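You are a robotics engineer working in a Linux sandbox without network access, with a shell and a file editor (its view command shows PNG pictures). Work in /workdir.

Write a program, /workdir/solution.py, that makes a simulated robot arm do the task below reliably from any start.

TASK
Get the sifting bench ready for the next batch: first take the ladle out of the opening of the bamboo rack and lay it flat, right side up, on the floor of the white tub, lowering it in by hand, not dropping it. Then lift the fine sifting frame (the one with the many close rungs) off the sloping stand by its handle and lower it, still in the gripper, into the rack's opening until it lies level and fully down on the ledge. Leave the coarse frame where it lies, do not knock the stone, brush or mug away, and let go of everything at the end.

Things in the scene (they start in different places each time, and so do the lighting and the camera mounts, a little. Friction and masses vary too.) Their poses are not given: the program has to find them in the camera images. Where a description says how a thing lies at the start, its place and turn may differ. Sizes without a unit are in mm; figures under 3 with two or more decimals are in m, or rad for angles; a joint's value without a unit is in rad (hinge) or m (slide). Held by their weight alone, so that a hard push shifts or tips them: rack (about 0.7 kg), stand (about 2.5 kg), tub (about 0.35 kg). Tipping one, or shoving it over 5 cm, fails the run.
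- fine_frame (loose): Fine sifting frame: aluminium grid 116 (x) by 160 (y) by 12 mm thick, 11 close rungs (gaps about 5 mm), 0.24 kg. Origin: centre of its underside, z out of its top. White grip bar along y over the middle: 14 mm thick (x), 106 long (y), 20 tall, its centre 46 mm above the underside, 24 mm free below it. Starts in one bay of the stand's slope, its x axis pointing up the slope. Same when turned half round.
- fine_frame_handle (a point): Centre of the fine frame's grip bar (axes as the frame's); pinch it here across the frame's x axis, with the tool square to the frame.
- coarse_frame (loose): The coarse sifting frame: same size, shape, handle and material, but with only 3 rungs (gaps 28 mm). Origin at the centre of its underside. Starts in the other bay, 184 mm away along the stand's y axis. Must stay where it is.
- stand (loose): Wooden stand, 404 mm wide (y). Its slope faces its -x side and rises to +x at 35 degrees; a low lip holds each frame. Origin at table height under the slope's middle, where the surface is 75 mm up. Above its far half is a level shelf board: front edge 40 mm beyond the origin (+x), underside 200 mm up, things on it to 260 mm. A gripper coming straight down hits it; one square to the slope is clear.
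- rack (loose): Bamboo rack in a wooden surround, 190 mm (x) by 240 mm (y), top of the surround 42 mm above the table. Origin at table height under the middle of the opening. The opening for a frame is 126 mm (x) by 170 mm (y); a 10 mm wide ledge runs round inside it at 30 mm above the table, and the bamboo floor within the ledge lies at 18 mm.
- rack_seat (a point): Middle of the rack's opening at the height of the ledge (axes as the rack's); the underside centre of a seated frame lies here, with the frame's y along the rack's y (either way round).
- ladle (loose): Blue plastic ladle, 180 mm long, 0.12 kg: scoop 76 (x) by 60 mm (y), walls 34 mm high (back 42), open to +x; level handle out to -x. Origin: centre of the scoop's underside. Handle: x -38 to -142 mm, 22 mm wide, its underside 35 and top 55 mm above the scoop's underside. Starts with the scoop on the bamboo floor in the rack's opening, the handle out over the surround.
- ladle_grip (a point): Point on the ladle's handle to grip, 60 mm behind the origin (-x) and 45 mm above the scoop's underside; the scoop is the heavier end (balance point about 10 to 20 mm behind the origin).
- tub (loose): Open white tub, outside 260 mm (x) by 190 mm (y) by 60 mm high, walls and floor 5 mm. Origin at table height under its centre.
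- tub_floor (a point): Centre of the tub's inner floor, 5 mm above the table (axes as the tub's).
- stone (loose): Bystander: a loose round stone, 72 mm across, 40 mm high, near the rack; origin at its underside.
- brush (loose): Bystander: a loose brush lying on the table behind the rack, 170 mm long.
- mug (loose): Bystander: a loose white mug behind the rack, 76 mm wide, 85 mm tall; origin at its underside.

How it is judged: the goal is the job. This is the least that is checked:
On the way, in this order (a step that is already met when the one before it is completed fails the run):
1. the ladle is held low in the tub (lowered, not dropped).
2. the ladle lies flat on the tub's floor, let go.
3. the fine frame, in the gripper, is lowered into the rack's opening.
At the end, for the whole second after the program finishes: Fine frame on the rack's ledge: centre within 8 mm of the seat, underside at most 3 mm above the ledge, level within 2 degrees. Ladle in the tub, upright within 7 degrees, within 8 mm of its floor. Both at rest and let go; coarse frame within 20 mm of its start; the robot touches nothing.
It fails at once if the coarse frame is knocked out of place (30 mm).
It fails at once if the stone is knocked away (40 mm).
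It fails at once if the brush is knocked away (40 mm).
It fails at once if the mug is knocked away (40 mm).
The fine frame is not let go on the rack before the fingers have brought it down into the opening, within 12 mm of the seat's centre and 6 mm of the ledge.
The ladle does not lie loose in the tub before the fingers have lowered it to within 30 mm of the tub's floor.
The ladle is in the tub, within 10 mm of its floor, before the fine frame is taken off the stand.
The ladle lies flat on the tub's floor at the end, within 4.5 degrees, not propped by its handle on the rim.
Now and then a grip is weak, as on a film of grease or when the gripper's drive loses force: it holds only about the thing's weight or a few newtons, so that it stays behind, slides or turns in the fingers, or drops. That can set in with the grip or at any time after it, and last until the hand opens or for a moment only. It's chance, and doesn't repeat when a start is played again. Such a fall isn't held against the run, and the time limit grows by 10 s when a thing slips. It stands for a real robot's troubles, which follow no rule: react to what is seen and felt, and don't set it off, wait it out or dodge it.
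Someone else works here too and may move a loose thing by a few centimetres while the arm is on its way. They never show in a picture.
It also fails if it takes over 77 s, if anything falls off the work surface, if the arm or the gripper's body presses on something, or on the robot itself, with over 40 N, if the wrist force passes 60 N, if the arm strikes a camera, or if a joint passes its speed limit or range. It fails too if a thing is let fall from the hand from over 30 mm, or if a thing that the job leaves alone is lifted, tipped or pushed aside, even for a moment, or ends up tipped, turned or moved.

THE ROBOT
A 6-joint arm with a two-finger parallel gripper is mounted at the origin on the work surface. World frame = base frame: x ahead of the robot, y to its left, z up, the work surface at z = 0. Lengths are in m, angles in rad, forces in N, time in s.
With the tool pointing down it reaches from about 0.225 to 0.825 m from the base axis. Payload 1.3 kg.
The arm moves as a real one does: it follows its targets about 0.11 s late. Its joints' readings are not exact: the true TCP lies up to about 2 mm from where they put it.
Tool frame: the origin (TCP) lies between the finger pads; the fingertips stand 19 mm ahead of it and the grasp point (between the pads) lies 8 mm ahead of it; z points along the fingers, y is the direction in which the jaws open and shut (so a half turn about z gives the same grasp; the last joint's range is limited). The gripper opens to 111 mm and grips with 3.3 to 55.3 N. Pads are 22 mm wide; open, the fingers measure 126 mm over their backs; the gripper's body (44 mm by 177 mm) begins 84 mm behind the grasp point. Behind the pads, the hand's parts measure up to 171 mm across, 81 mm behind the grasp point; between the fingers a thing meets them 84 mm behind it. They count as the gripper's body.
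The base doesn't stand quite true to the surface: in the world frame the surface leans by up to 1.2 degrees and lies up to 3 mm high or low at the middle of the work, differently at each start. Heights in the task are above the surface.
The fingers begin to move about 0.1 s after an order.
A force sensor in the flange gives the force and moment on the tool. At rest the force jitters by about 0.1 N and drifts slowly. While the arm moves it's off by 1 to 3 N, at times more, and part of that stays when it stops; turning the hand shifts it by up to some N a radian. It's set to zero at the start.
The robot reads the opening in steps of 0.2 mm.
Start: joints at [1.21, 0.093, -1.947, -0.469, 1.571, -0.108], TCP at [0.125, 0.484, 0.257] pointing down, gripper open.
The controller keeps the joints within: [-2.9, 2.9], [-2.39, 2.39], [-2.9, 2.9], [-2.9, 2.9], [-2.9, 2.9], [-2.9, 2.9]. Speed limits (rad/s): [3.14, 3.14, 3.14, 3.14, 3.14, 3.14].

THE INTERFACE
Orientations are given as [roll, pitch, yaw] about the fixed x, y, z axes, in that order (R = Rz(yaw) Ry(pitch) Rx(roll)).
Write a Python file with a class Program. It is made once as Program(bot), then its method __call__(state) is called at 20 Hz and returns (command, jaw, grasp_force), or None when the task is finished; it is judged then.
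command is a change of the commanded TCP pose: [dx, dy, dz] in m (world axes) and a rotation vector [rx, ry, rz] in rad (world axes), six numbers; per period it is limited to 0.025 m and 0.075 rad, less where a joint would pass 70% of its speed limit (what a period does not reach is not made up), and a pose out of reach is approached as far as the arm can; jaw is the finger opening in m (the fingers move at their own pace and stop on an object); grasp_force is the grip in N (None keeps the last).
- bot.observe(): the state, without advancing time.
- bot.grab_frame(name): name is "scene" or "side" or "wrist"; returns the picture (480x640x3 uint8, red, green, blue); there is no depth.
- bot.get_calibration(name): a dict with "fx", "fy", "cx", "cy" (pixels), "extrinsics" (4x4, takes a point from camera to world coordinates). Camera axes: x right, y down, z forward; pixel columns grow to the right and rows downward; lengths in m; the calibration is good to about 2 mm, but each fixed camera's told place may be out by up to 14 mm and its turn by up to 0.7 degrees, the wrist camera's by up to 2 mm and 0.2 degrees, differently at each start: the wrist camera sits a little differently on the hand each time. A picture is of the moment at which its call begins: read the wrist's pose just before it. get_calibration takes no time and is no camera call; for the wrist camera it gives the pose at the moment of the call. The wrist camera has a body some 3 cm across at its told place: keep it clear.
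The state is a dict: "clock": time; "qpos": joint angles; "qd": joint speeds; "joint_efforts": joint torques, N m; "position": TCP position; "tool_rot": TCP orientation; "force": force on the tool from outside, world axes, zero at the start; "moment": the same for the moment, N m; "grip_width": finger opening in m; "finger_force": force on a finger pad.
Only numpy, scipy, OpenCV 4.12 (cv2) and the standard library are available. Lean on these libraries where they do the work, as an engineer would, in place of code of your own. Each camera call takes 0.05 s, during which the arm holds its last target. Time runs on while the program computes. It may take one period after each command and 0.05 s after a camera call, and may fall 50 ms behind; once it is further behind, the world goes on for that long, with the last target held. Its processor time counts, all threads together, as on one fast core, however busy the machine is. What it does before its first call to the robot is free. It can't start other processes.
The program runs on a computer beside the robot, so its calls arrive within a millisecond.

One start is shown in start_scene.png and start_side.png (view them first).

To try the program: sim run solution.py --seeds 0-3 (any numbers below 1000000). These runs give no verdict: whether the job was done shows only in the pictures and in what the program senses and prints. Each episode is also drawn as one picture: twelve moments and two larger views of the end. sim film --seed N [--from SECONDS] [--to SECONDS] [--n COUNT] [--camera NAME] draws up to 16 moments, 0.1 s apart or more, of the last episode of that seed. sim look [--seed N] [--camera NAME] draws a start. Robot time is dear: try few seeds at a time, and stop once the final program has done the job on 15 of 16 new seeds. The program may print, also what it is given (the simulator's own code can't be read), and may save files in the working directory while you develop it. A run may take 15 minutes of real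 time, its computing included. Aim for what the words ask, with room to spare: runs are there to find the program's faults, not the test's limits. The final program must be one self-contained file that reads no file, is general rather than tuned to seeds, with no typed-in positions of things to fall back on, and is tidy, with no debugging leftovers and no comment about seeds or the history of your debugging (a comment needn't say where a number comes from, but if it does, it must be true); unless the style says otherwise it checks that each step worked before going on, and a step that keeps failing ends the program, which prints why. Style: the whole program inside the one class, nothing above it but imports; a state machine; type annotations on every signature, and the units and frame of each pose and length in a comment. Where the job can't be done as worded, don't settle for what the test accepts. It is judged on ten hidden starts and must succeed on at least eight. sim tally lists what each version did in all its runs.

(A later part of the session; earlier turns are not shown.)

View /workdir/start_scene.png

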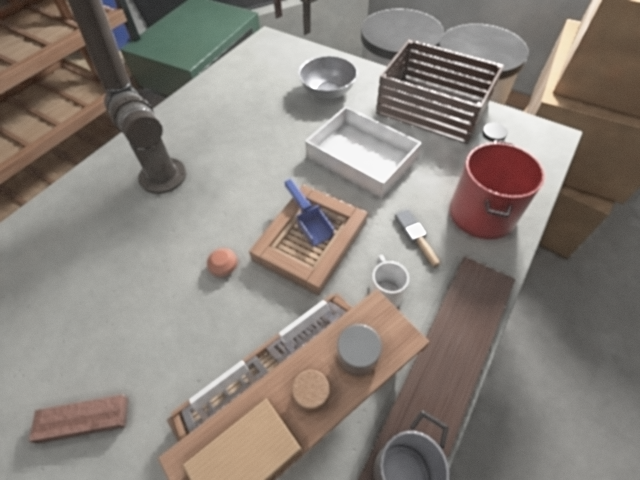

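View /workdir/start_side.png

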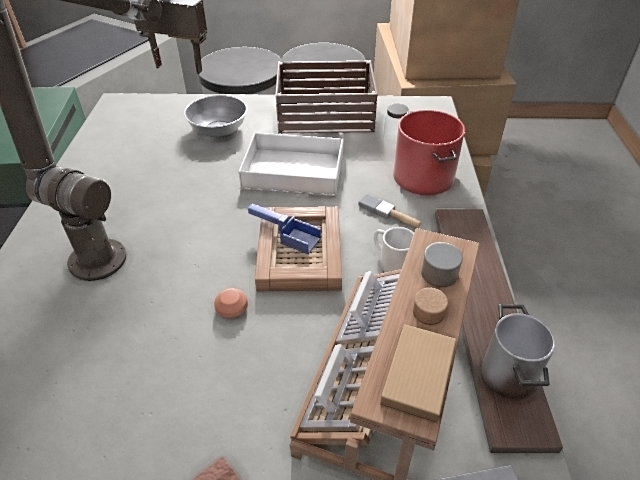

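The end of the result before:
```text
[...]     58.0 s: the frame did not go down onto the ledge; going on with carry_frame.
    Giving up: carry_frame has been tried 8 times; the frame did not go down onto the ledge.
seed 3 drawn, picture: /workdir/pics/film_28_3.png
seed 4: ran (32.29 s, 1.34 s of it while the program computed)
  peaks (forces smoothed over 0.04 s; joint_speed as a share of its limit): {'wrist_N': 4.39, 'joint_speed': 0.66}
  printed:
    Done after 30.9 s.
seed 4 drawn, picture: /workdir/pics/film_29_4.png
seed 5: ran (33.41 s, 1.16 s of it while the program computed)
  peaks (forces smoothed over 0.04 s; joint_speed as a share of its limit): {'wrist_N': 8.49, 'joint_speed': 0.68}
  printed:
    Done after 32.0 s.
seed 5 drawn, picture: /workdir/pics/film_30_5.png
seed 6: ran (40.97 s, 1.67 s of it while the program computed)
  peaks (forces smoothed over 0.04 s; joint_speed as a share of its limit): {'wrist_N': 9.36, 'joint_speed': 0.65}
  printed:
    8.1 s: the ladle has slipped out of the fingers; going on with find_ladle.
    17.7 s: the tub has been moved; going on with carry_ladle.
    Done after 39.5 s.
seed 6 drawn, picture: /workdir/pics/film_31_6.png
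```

```bash
cd /workdir; grep -A32 '== find_rack' data/r1.txt | cut -c1-170| grep -v 'ref frame'; grep -A14 '== carry_frame' data/r1.txt | head -34| cut -c1-170;  grep -A2 '== find_rack' data/r3.txt| cut -c1-170; grep -A14 '== carry_frame' data/r3.txt | head -34| cut -c1-170; sed -n '6,75p' data/r6.txt | cut -c1-170
```

```text
15.55 == find_rack
16.95   move arrived goal [435.5  25.7 262. ] [180.    0.   50.7] at [434.9  28.1 261.8] F [-2.1 -0.8  0.9] w 111.1 ff 0.0 q [-0.05 -0.07 -2.1  -0.46  1.56 -0.93]
17.25   #22 fit rack 0.62 [480.8  77.6  -1.8] [ 0.1  0.6 -5.5]
17.25   #22 ref rack 0.63 [480.7  77.6  -1.8] [ 0.1  1.  -5.5]
17.25 == choose_frame
18.48   move arrived goal [ 455.5 -261.9  268.3] [145.    0.   72.6] at [ 455.7 -253.9  272.1] F [-3.   0.1  2. ] w 111.1 ff 0.0 q [-0.69  0.13 -2.3  -1.42  1.78 -1.89]
18.77   #23 fit stand 0.58 [ 586.6 -282.1    0.5] [ -0.1   0.7 -17.1]
18.77   fineness 0.27
18.77   fineness 0.89
18.77 == pick_frame
19.77   move arrived goal [ 558.6 -177.1  161.3] [145.7   0.1  72.9] at [ 553.9 -176.3  160. ] F [-1.5 -0.5  0.9] w 51.9 ff 0.0 q [-0.43  0.54 -2.23 -1.79  1.65 -1.68]
20.07   #24 fit frame 0.61 [ 616.3 -195.7   72.9] [ -1.  -35.5 -16.7]
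21.07   move arrived goal [ 589.2 -186.7  112.8] [144.5   0.8  72.8] at [ 590.6 -183.2  113. ] F [-2.9  0.7  1.8] w 51.9 ff 0.0 q [-0.41  0.73 -2.13 -1.91  1.63 -1.67]
22.43   move arrived goal [ 579.3 -183.4  127.5] [144.5   0.8  72.8] at [ 581.3 -179.5  123.8] F [-2.9  1.1 -1. ] w 13.7 ff 44.8 q [-0.41  0.69 -2.16 -1.89  1.63 -1.67]
23.43   move arrived goal [ 539.6 -170.2  186.1] [144.5   0.8  72.8] at [ 542.1 -166.8  185.6] F [-2.6  1.1 -0.8] w 13.7 ff 44.8 q [-0.42  0.47 -2.28 -1.8   1.63 -1.68]
23.43 == carry_frame
24.23   move arrived goal [ 530.2 -167.3  190.6] [180.   0.  73.] at [ 527.7 -165.1  187.3] F [-0.2  0.1 -2.5] w 13.7 ff 44.8 q [-0.4   0.3  -1.94 -0.7   1.58 -1.68]
25.57   move arrived goal [482.8  75.3 162.6] [-178.9   -0.8   84.5] at [484.8  80.7 164.4] F [ 0.6  1.4 -2.7] w 13.7 ff 44.8 q [ 0.04  0.22 -2.12 -0.76  1.6  -1.44]
25.88   #33 fit frame 0.50 [483.7  86.8 116.6] [ 1.   0.2 -4.8] in tool [ 7.8 -0.8 47.4] [-179.5    0.4   89.8]
25.88   #33 fit rack 0.58 [481.4  77.1  -1.9] [ 0.1  1.  -5.5]
25.88 == seat_frame
27.07   move arrived goal [483.2  69.3  99.6] [-178.6    0.4   84.3] at [483.4  69.7  98.5] F [ 0.7  0.6 -2.5] w 13.7 ff 44.8 q [ 0.03  0.37 -2.19 -0.96  1.58 -1.44]
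27.37   #34 fit rack 0.66 [481.4  77.3  -2. ] [ 0.1  1.1 -5.5]
23.43 == carry_frame
24.23   move arrived goal [ 530.2 -167.3  190.6] [180.   0.  73.] at [ 527.7 -165.1  187.3] F [-0.2  0.1 -2.5] w 13.7 ff 44.8 q [-0.4   0.3  -1.94 -0.7   1.58 -1.68]
25.57   move arrived goal [482.8  75.3 162.6] [-178.9   -0.8   84.5] at [484.8  80.7 164.4] F [ 0.6  1.4 -2.7] w 13.7 ff 44.8 q [ 0.04  0.22 -2.12 -0.76  1.6  -1.44]
25.88   #33 ref frame 0.39 [483.5  81.1 115.9] [ 1.2  1.4 -5.1] in tool [ 2.1 -0.6 48.1] [-179.4   -0.8   90. ]
25.88   #33 fit frame 0.50 [483.7  86.8 116.6] [ 1.   0.2 -4.8] in tool [ 7.8 -0.8 47.4] [-179.5    0.4   89.8]
25.88   #33 fit rack 0.58 [481.4  77.1  -1.9] [ 0.1  1.  -5.5]
25.88 == seat_frame
27.07   move arrived goal [483.2  69.3  99.6] [-178.6    0.4   84.3] at [483.4  69.7  98.5] F [ 0.7  0.6 -2.5] w 13.7 ff 44.8 q [ 0.03  0.37 -2.19 -0.96  1.58 -1.44]
27.37   #34 ref frame 0.50 [482.1  78.   51.2] [ 0.8  1.4 -5.8] in tool [ 8.  -0.9 47.4] [-179.4    0.2   89.8]
27.37   #34 fit rack 0.66 [481.4  77.3  -2. ] [ 0.1  1.1 -5.5]
27.77   move arrived goal [483.2  69.6  91.4] [-178.7    0.5   84.4] at [483.2  67.5  91.4] F [ 0.7  0.8 -2.1] w 13.7 ff 44.8 q [ 0.03  0.38 -2.2  -0.99  1.56 -1.44]
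28.27   move contact goal [483.2  69.6  68.4] [-178.7    0.5   84.4] at [485.1  69.3  87. ] F [0.4 1.5 5.6] w 13.7 ff 45.0 q [ 0.04  0.4  -2.2  -1.02  1.56 -1.43]
28.57   #35 ref frame 0.53 [483.8  74.6  38.5] [-2.6  1.1 -5.3] in tool [ 5.8 -0.1 48.1] [178.1  -0.   89.9]
28.57   #35 fit rack 0.58 [481.4  77.4  -2.1] [ 0.1  1.1 -5.5]
28.57 !! the frame did not go down onto the ledge
28.57 == carry_frame
29.17   move arrived goal [483.2  69.6 160.7] [-178.7    0.5   84.4] at [477.8  69.1 144.6] F [ 0.6  0.9 -1.9] w 13.7 ff 45.0 q [ 0.03  0.25 -2.15 -0.78  1.58 -1.45]
29.32   move arrived goal [482.2  69.8 160.7] [-179.    -1.9   84.4] at [478.1  69.7 152.9] F [ 0.1 -0.5 -3.1] w 13.7 ff 45.0 q [ 0.03  0.23 -2.14 -0.76  1.58 -1.45]
29.62   #36 ref frame 0.53 [480.3  79.  110.4] [ 0.6  1.6 -5.2] in tool [ 6.3 -0.1 48.7] [178.8  -0.2  89.9]
29.62   #36 fit rack 0.65 [481.   77.3  -2.2] [ 0.1  1.1 -5.4]
29.62 == seat_frame
30.62   move arrived goal [481.6  69.8 100.4] [-179.2   -1.3   84.5] at [483.8  68.1 103.8] F [ 0.7  0.4 -2.3] w 13.7 ff 45.0 q [ 0.02  0.35 -2.21 -0.99  1.6  -1.45]
30.92   #37 ref frame 0.49 [483.3  75.6  54.2] [ 0.3  0.7 -5.8] in tool [ 6.5 -0.1 48.3] [178.9  -0.2  90. ]
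30.92   #37 fit rack 0.60 [481.2  77.5  -2.3] [ 0.   1.1 -5.4]
31.37   move arrived goal [481.9  70.   91.9] [-179.1   -1.1   84.5] at [481.5  69.9  91.5] F [ 0.8  0.6 -2.3] w 13.7 ff 45.0 q [ 0.02  0.38 -2.21 -1.01  1.59 -1.45]
31.87   move contact goal [481.9  70.   68.9] [-179.1   -1.1   84.5] at [483.7  71.2  87.4] F [0.2 2.2 5.6] w 13.7 ff 45.0 q [ 0.03  0.4  -2.22 -1.04  1.59 -1.44]
32.17   #38 ref frame 0.54 [482.7  76.8  39.3] [-1.9  1.1 -5.4] in tool [ 4.9 -0.3 47.9] [177.1  -0.4  89.9]
32.17   #38 fit rack 0.60 [481.2  77.5  -2.2] [ 0.   1.1 -5.5]
32.17 !! the frame did not go down onto the ledge
32.17 == carry_frame
32.77   move arrived goal [481.9  70.  160.3] [-179.1   -1.1   84.5] at [476.9  69.  144.9] F [-0.1  0.9 -1.6] w 13.7 ff 45.0 q [ 0.02  0.25 -2.16 -0.8   1.6  -1.45]
32.92   move arrived goal [482.   70.  160.3] [-179.3   -2.9   84.4] at [477.5  70.9 153. ] F [ 1.1  0.6 -2.2] w 13.7 ff 45.0 q [ 0.02  0.23 -2.15 -0.78  1.61 -1.45]
33.22   #39 ref frame 0.48 [479.7  79.1 109.4] [ 0.2  1.5 -5.3] in tool [ 5.1 -0.1 49. ] [177.4  -0.5  89.9]
33.22   #39 fit rack 0.66 [480.6  77.4  -2.3] [ 0.   1.1 -5.4]
17.13 == find_rack
18.93   move arrived goal [446.8   3.1 262. ] [180.    0.   47.7] at [445.7   9.6 262.2] F [ 0.5 -1.1  0. ] w 111.1 ff 0.0 q [-0.1  -0.04 -2.07 -0.46  1.57 -0.94]
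19.23   #23 fit rack 0.52 [485.8  14.2  -4.4] [-0.1 -0.1 -0.4]
25.10 == carry_frame
25.95   move arrived goal [ 477.1 -299.9  189.5] [180.    0.   61.2] at [ 470.9 -304.8  187.1] F [ 0.9 -0.9 -3.6] w 13.7 ff 44.9 q [-0.67  0.32 -1.91 -0.69  1.57 -1.73]
27.65   move arrived goal [484.4  17.3 161.2] [179.1   3.1  89.4] at [482.9  13.3 166. ] F [-0.   0.  -2.9] w 13.7 ff 44.9 q [-0.06  0.2  -2.17 -0.83  1.52 -1.62]
27.95   #34 ref frame 0.44 [484.   10.  110.3] [-0.4 -0.6 -0.6] in tool [-0.6  1.  52.1] [-176.9   -0.5   89.8]
27.95   #34 fit rack 0.60 [486.8  14.3  -4.7] [-0.1 -0.1 -0.2]
27.95 == seat_frame
29.00   move arrived goal [485.2  17.8 101.3] [179.4   3.2  89.6] at [485.5  15.6 100.9] F [ 0.1  0.  -2.8] w 13.7 ff 44.9 q [-0.05  0.36 -2.22 -1.03  1.51 -1.61]
29.30   #35 ref frame 0.49 [487.1  13.   49.6] [-0.4  0.1 -0.4] in tool [-0.5  1.  51.4] [-177.1   -0.7   89.8]
29.30   #35 fit rack 0.69 [487.5  13.9  -4.2] [-0.1 -0.1 -0.2]
29.70   move arrived goal [485.7  17.1  93. ] [179.2   2.9  89.6] at [485.1  17.8  92.6] F [ 0.1  0.1 -2.9] w 13.7 ff 44.9 q [-0.05  0.38 -2.23 -1.06  1.52 -1.62]
30.25   move contact goal [485.7  17.1  70. ] [179.2   2.9  89.6] at [488.1  17.8  87.5] F [-0.8 -1.   5.3] w 13.7 ff 45.0 q [-0.05  0.4  -2.24 -1.09  1.52 -1.62]
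30.55   #36 ref frame 0.50 [489.3  14.2  36.1] [-5.  -0.3 -0.9] in tool [-1.1  1.5 50.9] [177.5  -0.7  90. ]
30.55   #36 fit rack 0.50 [487.6  13.9  -4. ] [-0.  -0.1 -0.2]
30.55 !! the frame did not go down onto the ledge
30.55 == carry_frame
31.15   move arrived goal [485.7  17.1 161.9] [179.2   2.9  89.6] at [480.   15.8 146.2] F [-0.1 -0.1 -1.7] w 13.7 ff 45.0 q [-0.06  0.24 -2.18 -0.85  1.52 -1.61]
31.30   move arrived goal [485.3  12.8 161.9] [179.2  -2.4  89.8] at [480.5  18.8 153.9] F [ 0.3  3.  -2.3] w 13.7 ff 45.0 q [-0.07  0.22 -2.17 -0.82  1.56 -1.63]
31.80   #37 ref frame 0.46 [486.4   9.6 110.3] [-1.7 -0.  -0.1] in tool [-1.5  1.7 50.1] [176.1  -0.5  89.7]
31.80   #37 fit rack 0.60 [487.   12.3  -3.9] [-0.  -0.1 -0.2]
31.80 == seat_frame
32.85   move arrived goal [484.6  10.4 100.2] [179.3  -3.9  89.5] at [486.3  14.9 102.8] F [-0.3  0.1 -2.5] w 13.7 ff 45.0 q [-0.11  0.35 -2.23 -1.02  1.64 -1.68]
33.15   #38 ref frame 0.46 [487.8  16.2  51.5] [ 0.4  0.1 -0. ] in tool [-1.5  1.2 50.3] [176.3  -1.   89.8]
33.15   #38 fit rack 0.69 [487.4  13.8  -3.8] [-0.  -0.1 -0.2]
33.55   move arrived goal [485.   12.   92.4] [178.8  -3.7  89.6] at [484.4  12.5  91.9] F [ 0.1 -0.2 -2.4] w 13.7 ff 45.0 q [-0.11  0.38 -2.24 -1.06  1.64 -1.68]
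34.20   move contact goal [485.   12.   69.4] [178.8  -3.7  89.6] at [487.7  11.5  84. ] F [-0.1  1.2  6.4] w 13.7 ff 45.0 q [-0.11  0.41 -2.25 -1.11  1.63 -1.67]
34.50   #39 ref frame 0.49 [489.9  12.2  34.8] [-0.3 -1.  -0.4] in tool [-2.2  1.5 49. ] [176.2  -0.6  90. ]
34.50   #39 fit rack 0.57 [487.5  14.1  -3.8] [-0.  -0.2 -0.2]
34.50 !! the frame did not go down onto the ledge
34.50 == carry_frame
35.10   move arrived goal [485.   12.  160.3] [178.8  -3.7  89.6] at [481.   12.  145.3] F [-0.4  0.2 -1.2] w 13.7 ff 45.0 q [-0.12  0.24 -2.19 -0.86  1.64 -1.69]
35.25   move arrived goal [485.4  13.  160.3] [179.3  -3.8  89.8] at [481.2  12.4 153. ] F [-0.6  0.3 -3.3] w 13.7 ff 45.0 q [-0.12  0.22 -2.17 -0.82  1.64 -1.68]
35.55   #40 ref frame 0.43 [486.1  14.2 110.1] [ 1.7 -0.1  0.1] in tool [-1.1  1.5 48.3] [177.9  -0.4  89.7]
35.55   #40 fit rack 0.63 [485.9  12.6  -3.8] [-0.  -0.2 -0.2]
35.55 == seat_frame
0.10 == find_ladle
3.21   move arrived goal [449.7 106.9 230. ] [180.    0.   13.4] at [447.5 106.4 233.4] F [ 3.  -3.3  1. ] w 111.1 ff 0.0 q [ 0.12  0.03 -2.11 -0.57  1.56 -0.11]
3.51   #2 fit ladle 0.52 [475.7  94.3  18.2] [ -0.5  -0.1 -27.9]
3.51 == pick_ladle
4.51   move arrived goal [422.9 123.2 124.1] [179.5  -0.1 -27.9] at [428.3 124.2 130.6] F [ 1.4 -6.7  0.1] w 51.9 ff 0.0 q [ 0.17  0.21 -2.3  -0.94  1.56  0.63]
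4.81   #3 fit ladle 0.59 [475.2  95.5  20.8] [  0.1   0.2 -28. ]
5.76   move arrived goal [422.3 123.5  72. ] [-179.9    0.2  -28. ] at [421.3 121.2  70.8] F [ 1.3 -5.9  0.4] w 51.9 ff 0.0 q [ 0.16  0.37 -2.38 -1.18  1.57  0.65]
5.91   #4 ref ladle 0.57 [475.5  95.4  22.2] [ -0.4   0.4 -28.4]
6.46   #5 ref ladle 0.56 [475.2  93.4  22.3] [ -0.2   1.2 -25.3] in tool [60.7 -0.8 48.3] [179.9  -0.9  -2.4]
6.66   #6 ref ladle 0.47 [475.1  90.5  14.5] [  0.3  -2.6 -27.5] in tool [61.8  1.2 56. ] [-179.6    2.9   -0.4]
6.66   move slipped goal [422.3 123.5  95. ] [-179.9    0.2  -28. ] at [421.4 120.6  70.8] F [ 1.3 -6.1  0.1] w 22.0 ff 5.4 q [ 0.16  0.37 -2.38 -1.18  1.57  0.64]
7.01   #7 ref ladle 0.30 [473.4  91.8  24.3] [ -0.3   0.5 -25.4] in tool [61.5  0.3 46.4] [179.9   0.1  -2.5]
7.01   #7 fit ladle 0.56 [473.   90.3  22.1] [ -0.1   1.3 -27.6] in tool [61.9  1.8 48.7] [-179.9   -0.7   -0.3]
7.61   move arrived goal [422.3 123.5  95. ] [-179.9    0.2  -28. ] at [421.2 120.   91.9] F [ 1.3 -6.6 -0.3] w 21.8 ff 5.4 q [ 0.16  0.31 -2.36 -1.09  1.57  0.64]
7.76   #8 ref ladle 0.44 [471.3  90.5  30.8] [ -0.    1.5 -27.8] in tool [58.8  2.2 63.5] [-179.8   -1.2   -0.3]
7.76   move slipped goal [422.3 123.5 187. ] [-179.9    0.2  -28. ] at [420.9 120.2  94.5] F [ 2.1 -6.4 -1. ] w 21.6 ff 5.4 q [ 0.16  0.3  -2.36 -1.08  1.57  0.65]
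8.11 !! the ladle has slipped out of the fingers
8.11 == find_ladle
9.01   move arrived goal [451.   90.5 230. ] [180.    0.   11.3] at [448.7  89.6 224.1] F [ 2.9 -3.3  1.3] w 110.3 ff 0.0 q [ 0.08  0.04 -2.12 -0.59  1.57 -0.09]
9.31   #9 fit ladle 0.59 [472.1  87.7  19.3] [ -4.2   0.1 -28. ]
9.31 == pick_ladle
10.57   move arrived goal [422.9 122.6 125.1] [175.8   0.1 -28. ] at [428.9 121.4 135.2] F [ 1.6 -6.7  0.3] w 51.9 ff 0.0 q [ 0.18  0.2  -2.27 -0.86  1.52  0.66]
10.88   #10 fit ladle 0.63 [472.4  90.3  21.4] [ -0.    0.4 -27.7]
11.82   move arrived goal [419.6 118.1  72.8] [180.    0.4 -27.7] at [417.4 119.9  70.5] F [ 1.8 -6.1  0.4] w 51.9 ff 0.0 q [ 0.16  0.37 -2.39 -1.17  1.57  0.63]
11.97   #11 ref ladle 0.55 [472.6  89.7  22.1] [ -1.   1. -28.]
12.53   #12 ref ladle 0.58 [472.7  89.1  22.2] [ -0.3   0.9 -26.2] in tool [62.9  0.9 47.5] [179.9  -0.3  -0.8]
12.72   #13 ref ladle 0.58 [472.7  89.   22.2] [ -0.5   0.9 -26.1] in tool [62.9  1.  47.6] [179.8  -0.3  -0.9]
12.97   #14 ref ladle 0.56 [469.1  89.   25.1] [ -0.8   2.  -25.7] in tool [62.9  0.9 47.7] [179.8  -0.9  -1. ]
13.22   #15 ref ladle 0.57 [470.2  88.7  37.7] [ -0.6   1.4 -26.2] in tool [62.8  1.  47.7] [179.8  -0.5  -0.9]
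13.38   move arrived goal [419.6 118.1  95.7] [180.    0.4 -27.7] at [416.8 118.3  91.4] F [ 1.5 -6.4 -1.6] w 21.8 ff 44.7 q [ 0.15  0.3  -2.37 -1.08  1.57  0.62]
13.53   #16 ref ladle 0.58 [471.5  88.7  45. ] [ -0.5   1.  -26.2] in tool [62.8  1.  47.8] [179.8  -0.3  -0.9]
13.78   #17 ref ladle 0.58 [471.6  88.6  58.2] [ -0.6   1.2 -26.3] in tool [62.8  1.  47.8] [179.8  -0.5  -0.9]
14.03   #18 ref ladle 0.57 [471.5  88.6  83.1] [ -0.5   1.3 -26.2] in tool [62.8  0.9 47.8] [179.9  -0.6  -1. ]
14.28   #19 ref ladle 0.57 [471.4  88.8 110.6] [ -0.5   1.3 -26.2] in tool [62.8  0.9 47.8] [179.9  -0.6  -1. ]
14.53   #20 ref ladle 0.55 [471.8  88.8 130.3] [ -0.5   1.4 -26.3] in tool [62.8  1.  47.9] [179.8  -0.7  -0.9]
14.62   move arrived goal [419.6 118.1 187. ] [180.    0.4 -27.7] at [417.7 118.5 183.5] F [ 1.5 -5.8 -0.8] w 21.8 ff 44.7 q [ 0.15  0.06 -2.25 -0.72  1.57  0.63]
14.62 == carry_ladle
16.23   move arrived goal [428.5 415.9 187. ] [-179.9   -0.3   -5.2] at [424.7 414.3 186.2] F [ 1.7 -4.7 -0.6] w 21.8 ff 44.7 q [ 0.68  0.39 -1.79 -0.62  1.57  0.77]
16.52   #21 ref ladle 0.60 [488.6 410.5 136.9] [-0.3  0.8 -3.7] in tool [62.9  0.9 48. ] [179.9  -0.9  -1. ]
16.52   #21 fit tub 0.57 [427.3 392.7   5.2] [-0.1  0.6 -4.7]
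16.52 == lower_ladle
17.38   move arrived goal [416.4 395.5 132.3] [-180.    -0.3   -5.6] at [417.4 396.9 134.6] F [ 2.1 -4.3 -1. ] w 21.8 ff 44.7 q [ 0.67  0.44 -1.91 -0.79  1.57  0.77]
17.68   #22 ref ladle 0.60 [480.  388.1  84.5] [-0.2  0.4 -4.7] in tool [62.9  1.  48.2] [179.8  -0.7  -1. ]
17.68   #22 fit tub 0.52 [463.  389.8   4.8] [-0.1  0.6 -4.6]
17.68 !! the tub has been moved
17.68 == carry_ladle
18.23   move arrived goal [417.1 395.4 192.2] [-180.    -0.4   -5.7] at [415.2 393.6 177.6] F [ 2.1 -5.1 -0.8] w 21.8 ff 44.7 q [ 0.67  0.36 -1.87 -0.65  1.57  0.77]
18.38   move arrived goal [416.5 395.6 192.2] [-179.9   -0.1   -5.7] at [415.2 394.  185.9] F [ 2.1 -4.9 -1.2] w 21.8 ff 44.7 q [ 0.67  0.35 -1.85 -0.63  1.57  0.77]
18.68   #23 ref ladle 0.61 [478.3 387.9 142.1] [-0.3  0.8 -4.7] in tool [62.9  1.1 48.3] [179.7  -0.8  -1. ]
18.68   #23 fit tub 0.56 [427.1 392.8   5.4] [-0.2  0.9 -4.7]
18.68 == lower_ladle
19.52   move arrived goal [416.7 395.8 133. ] [-179.9    0.2   -5.8] at [417.4 396.  137.8] F [ 2.  -4.7 -1. ] w 21.8 ff 44.7 q [ 0.66  0.44 -1.91 -0.78  1.57  0.76]
19.82   #24 ref ladle 0.60 [480.  389.   86.6] [-0.   0.7 -4.7] in tool [63.   1.1 48.2] [179.7  -0.7  -1. ]
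19.82   #24 fit tub 0.52 [427.4 392.6   5.3] [-0.2  0.9 -4.7]
20.02   #25 ref ladle 0.61 [480.1 389.   85.7] [-0.1  0.7 -4.7] in tool [62.9  1.1 48.2] [179.6  -0.7  -1. ]
20.27   #26 ref ladle 0.60 [480.1 388.9  74.2] [-0.1  0.8 -4.7] in tool [63.   1.1 48.2] [179.6  -0.8  -1. ]
20.52   #27 ref ladle 0.60 [479.6 388.7  53.4] [-0.2  0.9 -4.8] in tool [62.9  1.1 48. ] [179.6  -0.8  -1. ]
20.77   #28 ref ladle 0.59 [479.1 388.4  32.9] [-0.2  1.1 -4.9] in tool [62.8  1.1 48. ] [179.6  -0.9  -1. ]
21.02   #29 ref ladle 0.58 [478.6 388.2  22. ] [-0.3  1.2 -4.9] in tool [62.8  1.2 48. ] [179.6  -0.9  -1. ]
21.18   move arrived goal [416.7 395.8  70. ] [-179.9    0.2   -5.8] at [416.6 395.7  69.8] F [ 2.4 -4.9 -1. ] w 21.8 ff 44.7 q [ 0.66  0.57 -1.96 -0.96  1.58  0.77]
21.82   move contact goal [416.7 395.8  50. ] [-179.9    0.2   -5.8] at [417.3 396.3  58.4] F [ 2.3 -4.   3.3] w 21.8 ff 44.7 q [ 0.66  0.6  -1.97 -1.    1.57  0.78]
22.88   move arrived goal [416.8 395.7 103.5] [-179.9    0.2   -5.8] at [413.8 393.7  92.3] F [ 2.1 -4.   0.6] w 51.9 ff 0.0 q [ 0.66  0.52 -1.95 -0.89  1.58  0.77]
22.88 == check_ladle
23.52   move arrived goal [397.3 395.9 191.9] [179.8   0.9  -4.7] at [399.6 393.7 184.6] F [ 2.1 -4.5  0.7] w 110.9 ff 0.0 q [ 0.68  0.33 -1.89 -0.63  1.58  0.77]
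23.82   #30 fit ladle 0.57 [479.4 387.8   6.7] [-1.   0.3 -5.4]
23.82   #30 fit tub 0.65 [427.6 393.    6.2] [ 0.1  1.2 -4.8]
23.82 == find_rack
25.32   move arrived goal [460.9  91.4 262. ] [180.    0.   58.4] at [460.   92.9 262.9] F [ 1.1 -1.3  0.9] w 111.1 ff 0.0 q [ 0.09  0.01 -2.02 -0.46  1.56 -0.92]
25.62   #31 fit rack 0.60 [473.6  98.    1.4] [-0.2  0.  10.2]
25.62   #31 ref rack 0.60 [473.6  98.    1.4] [-0.2  0.1 10.2]
```

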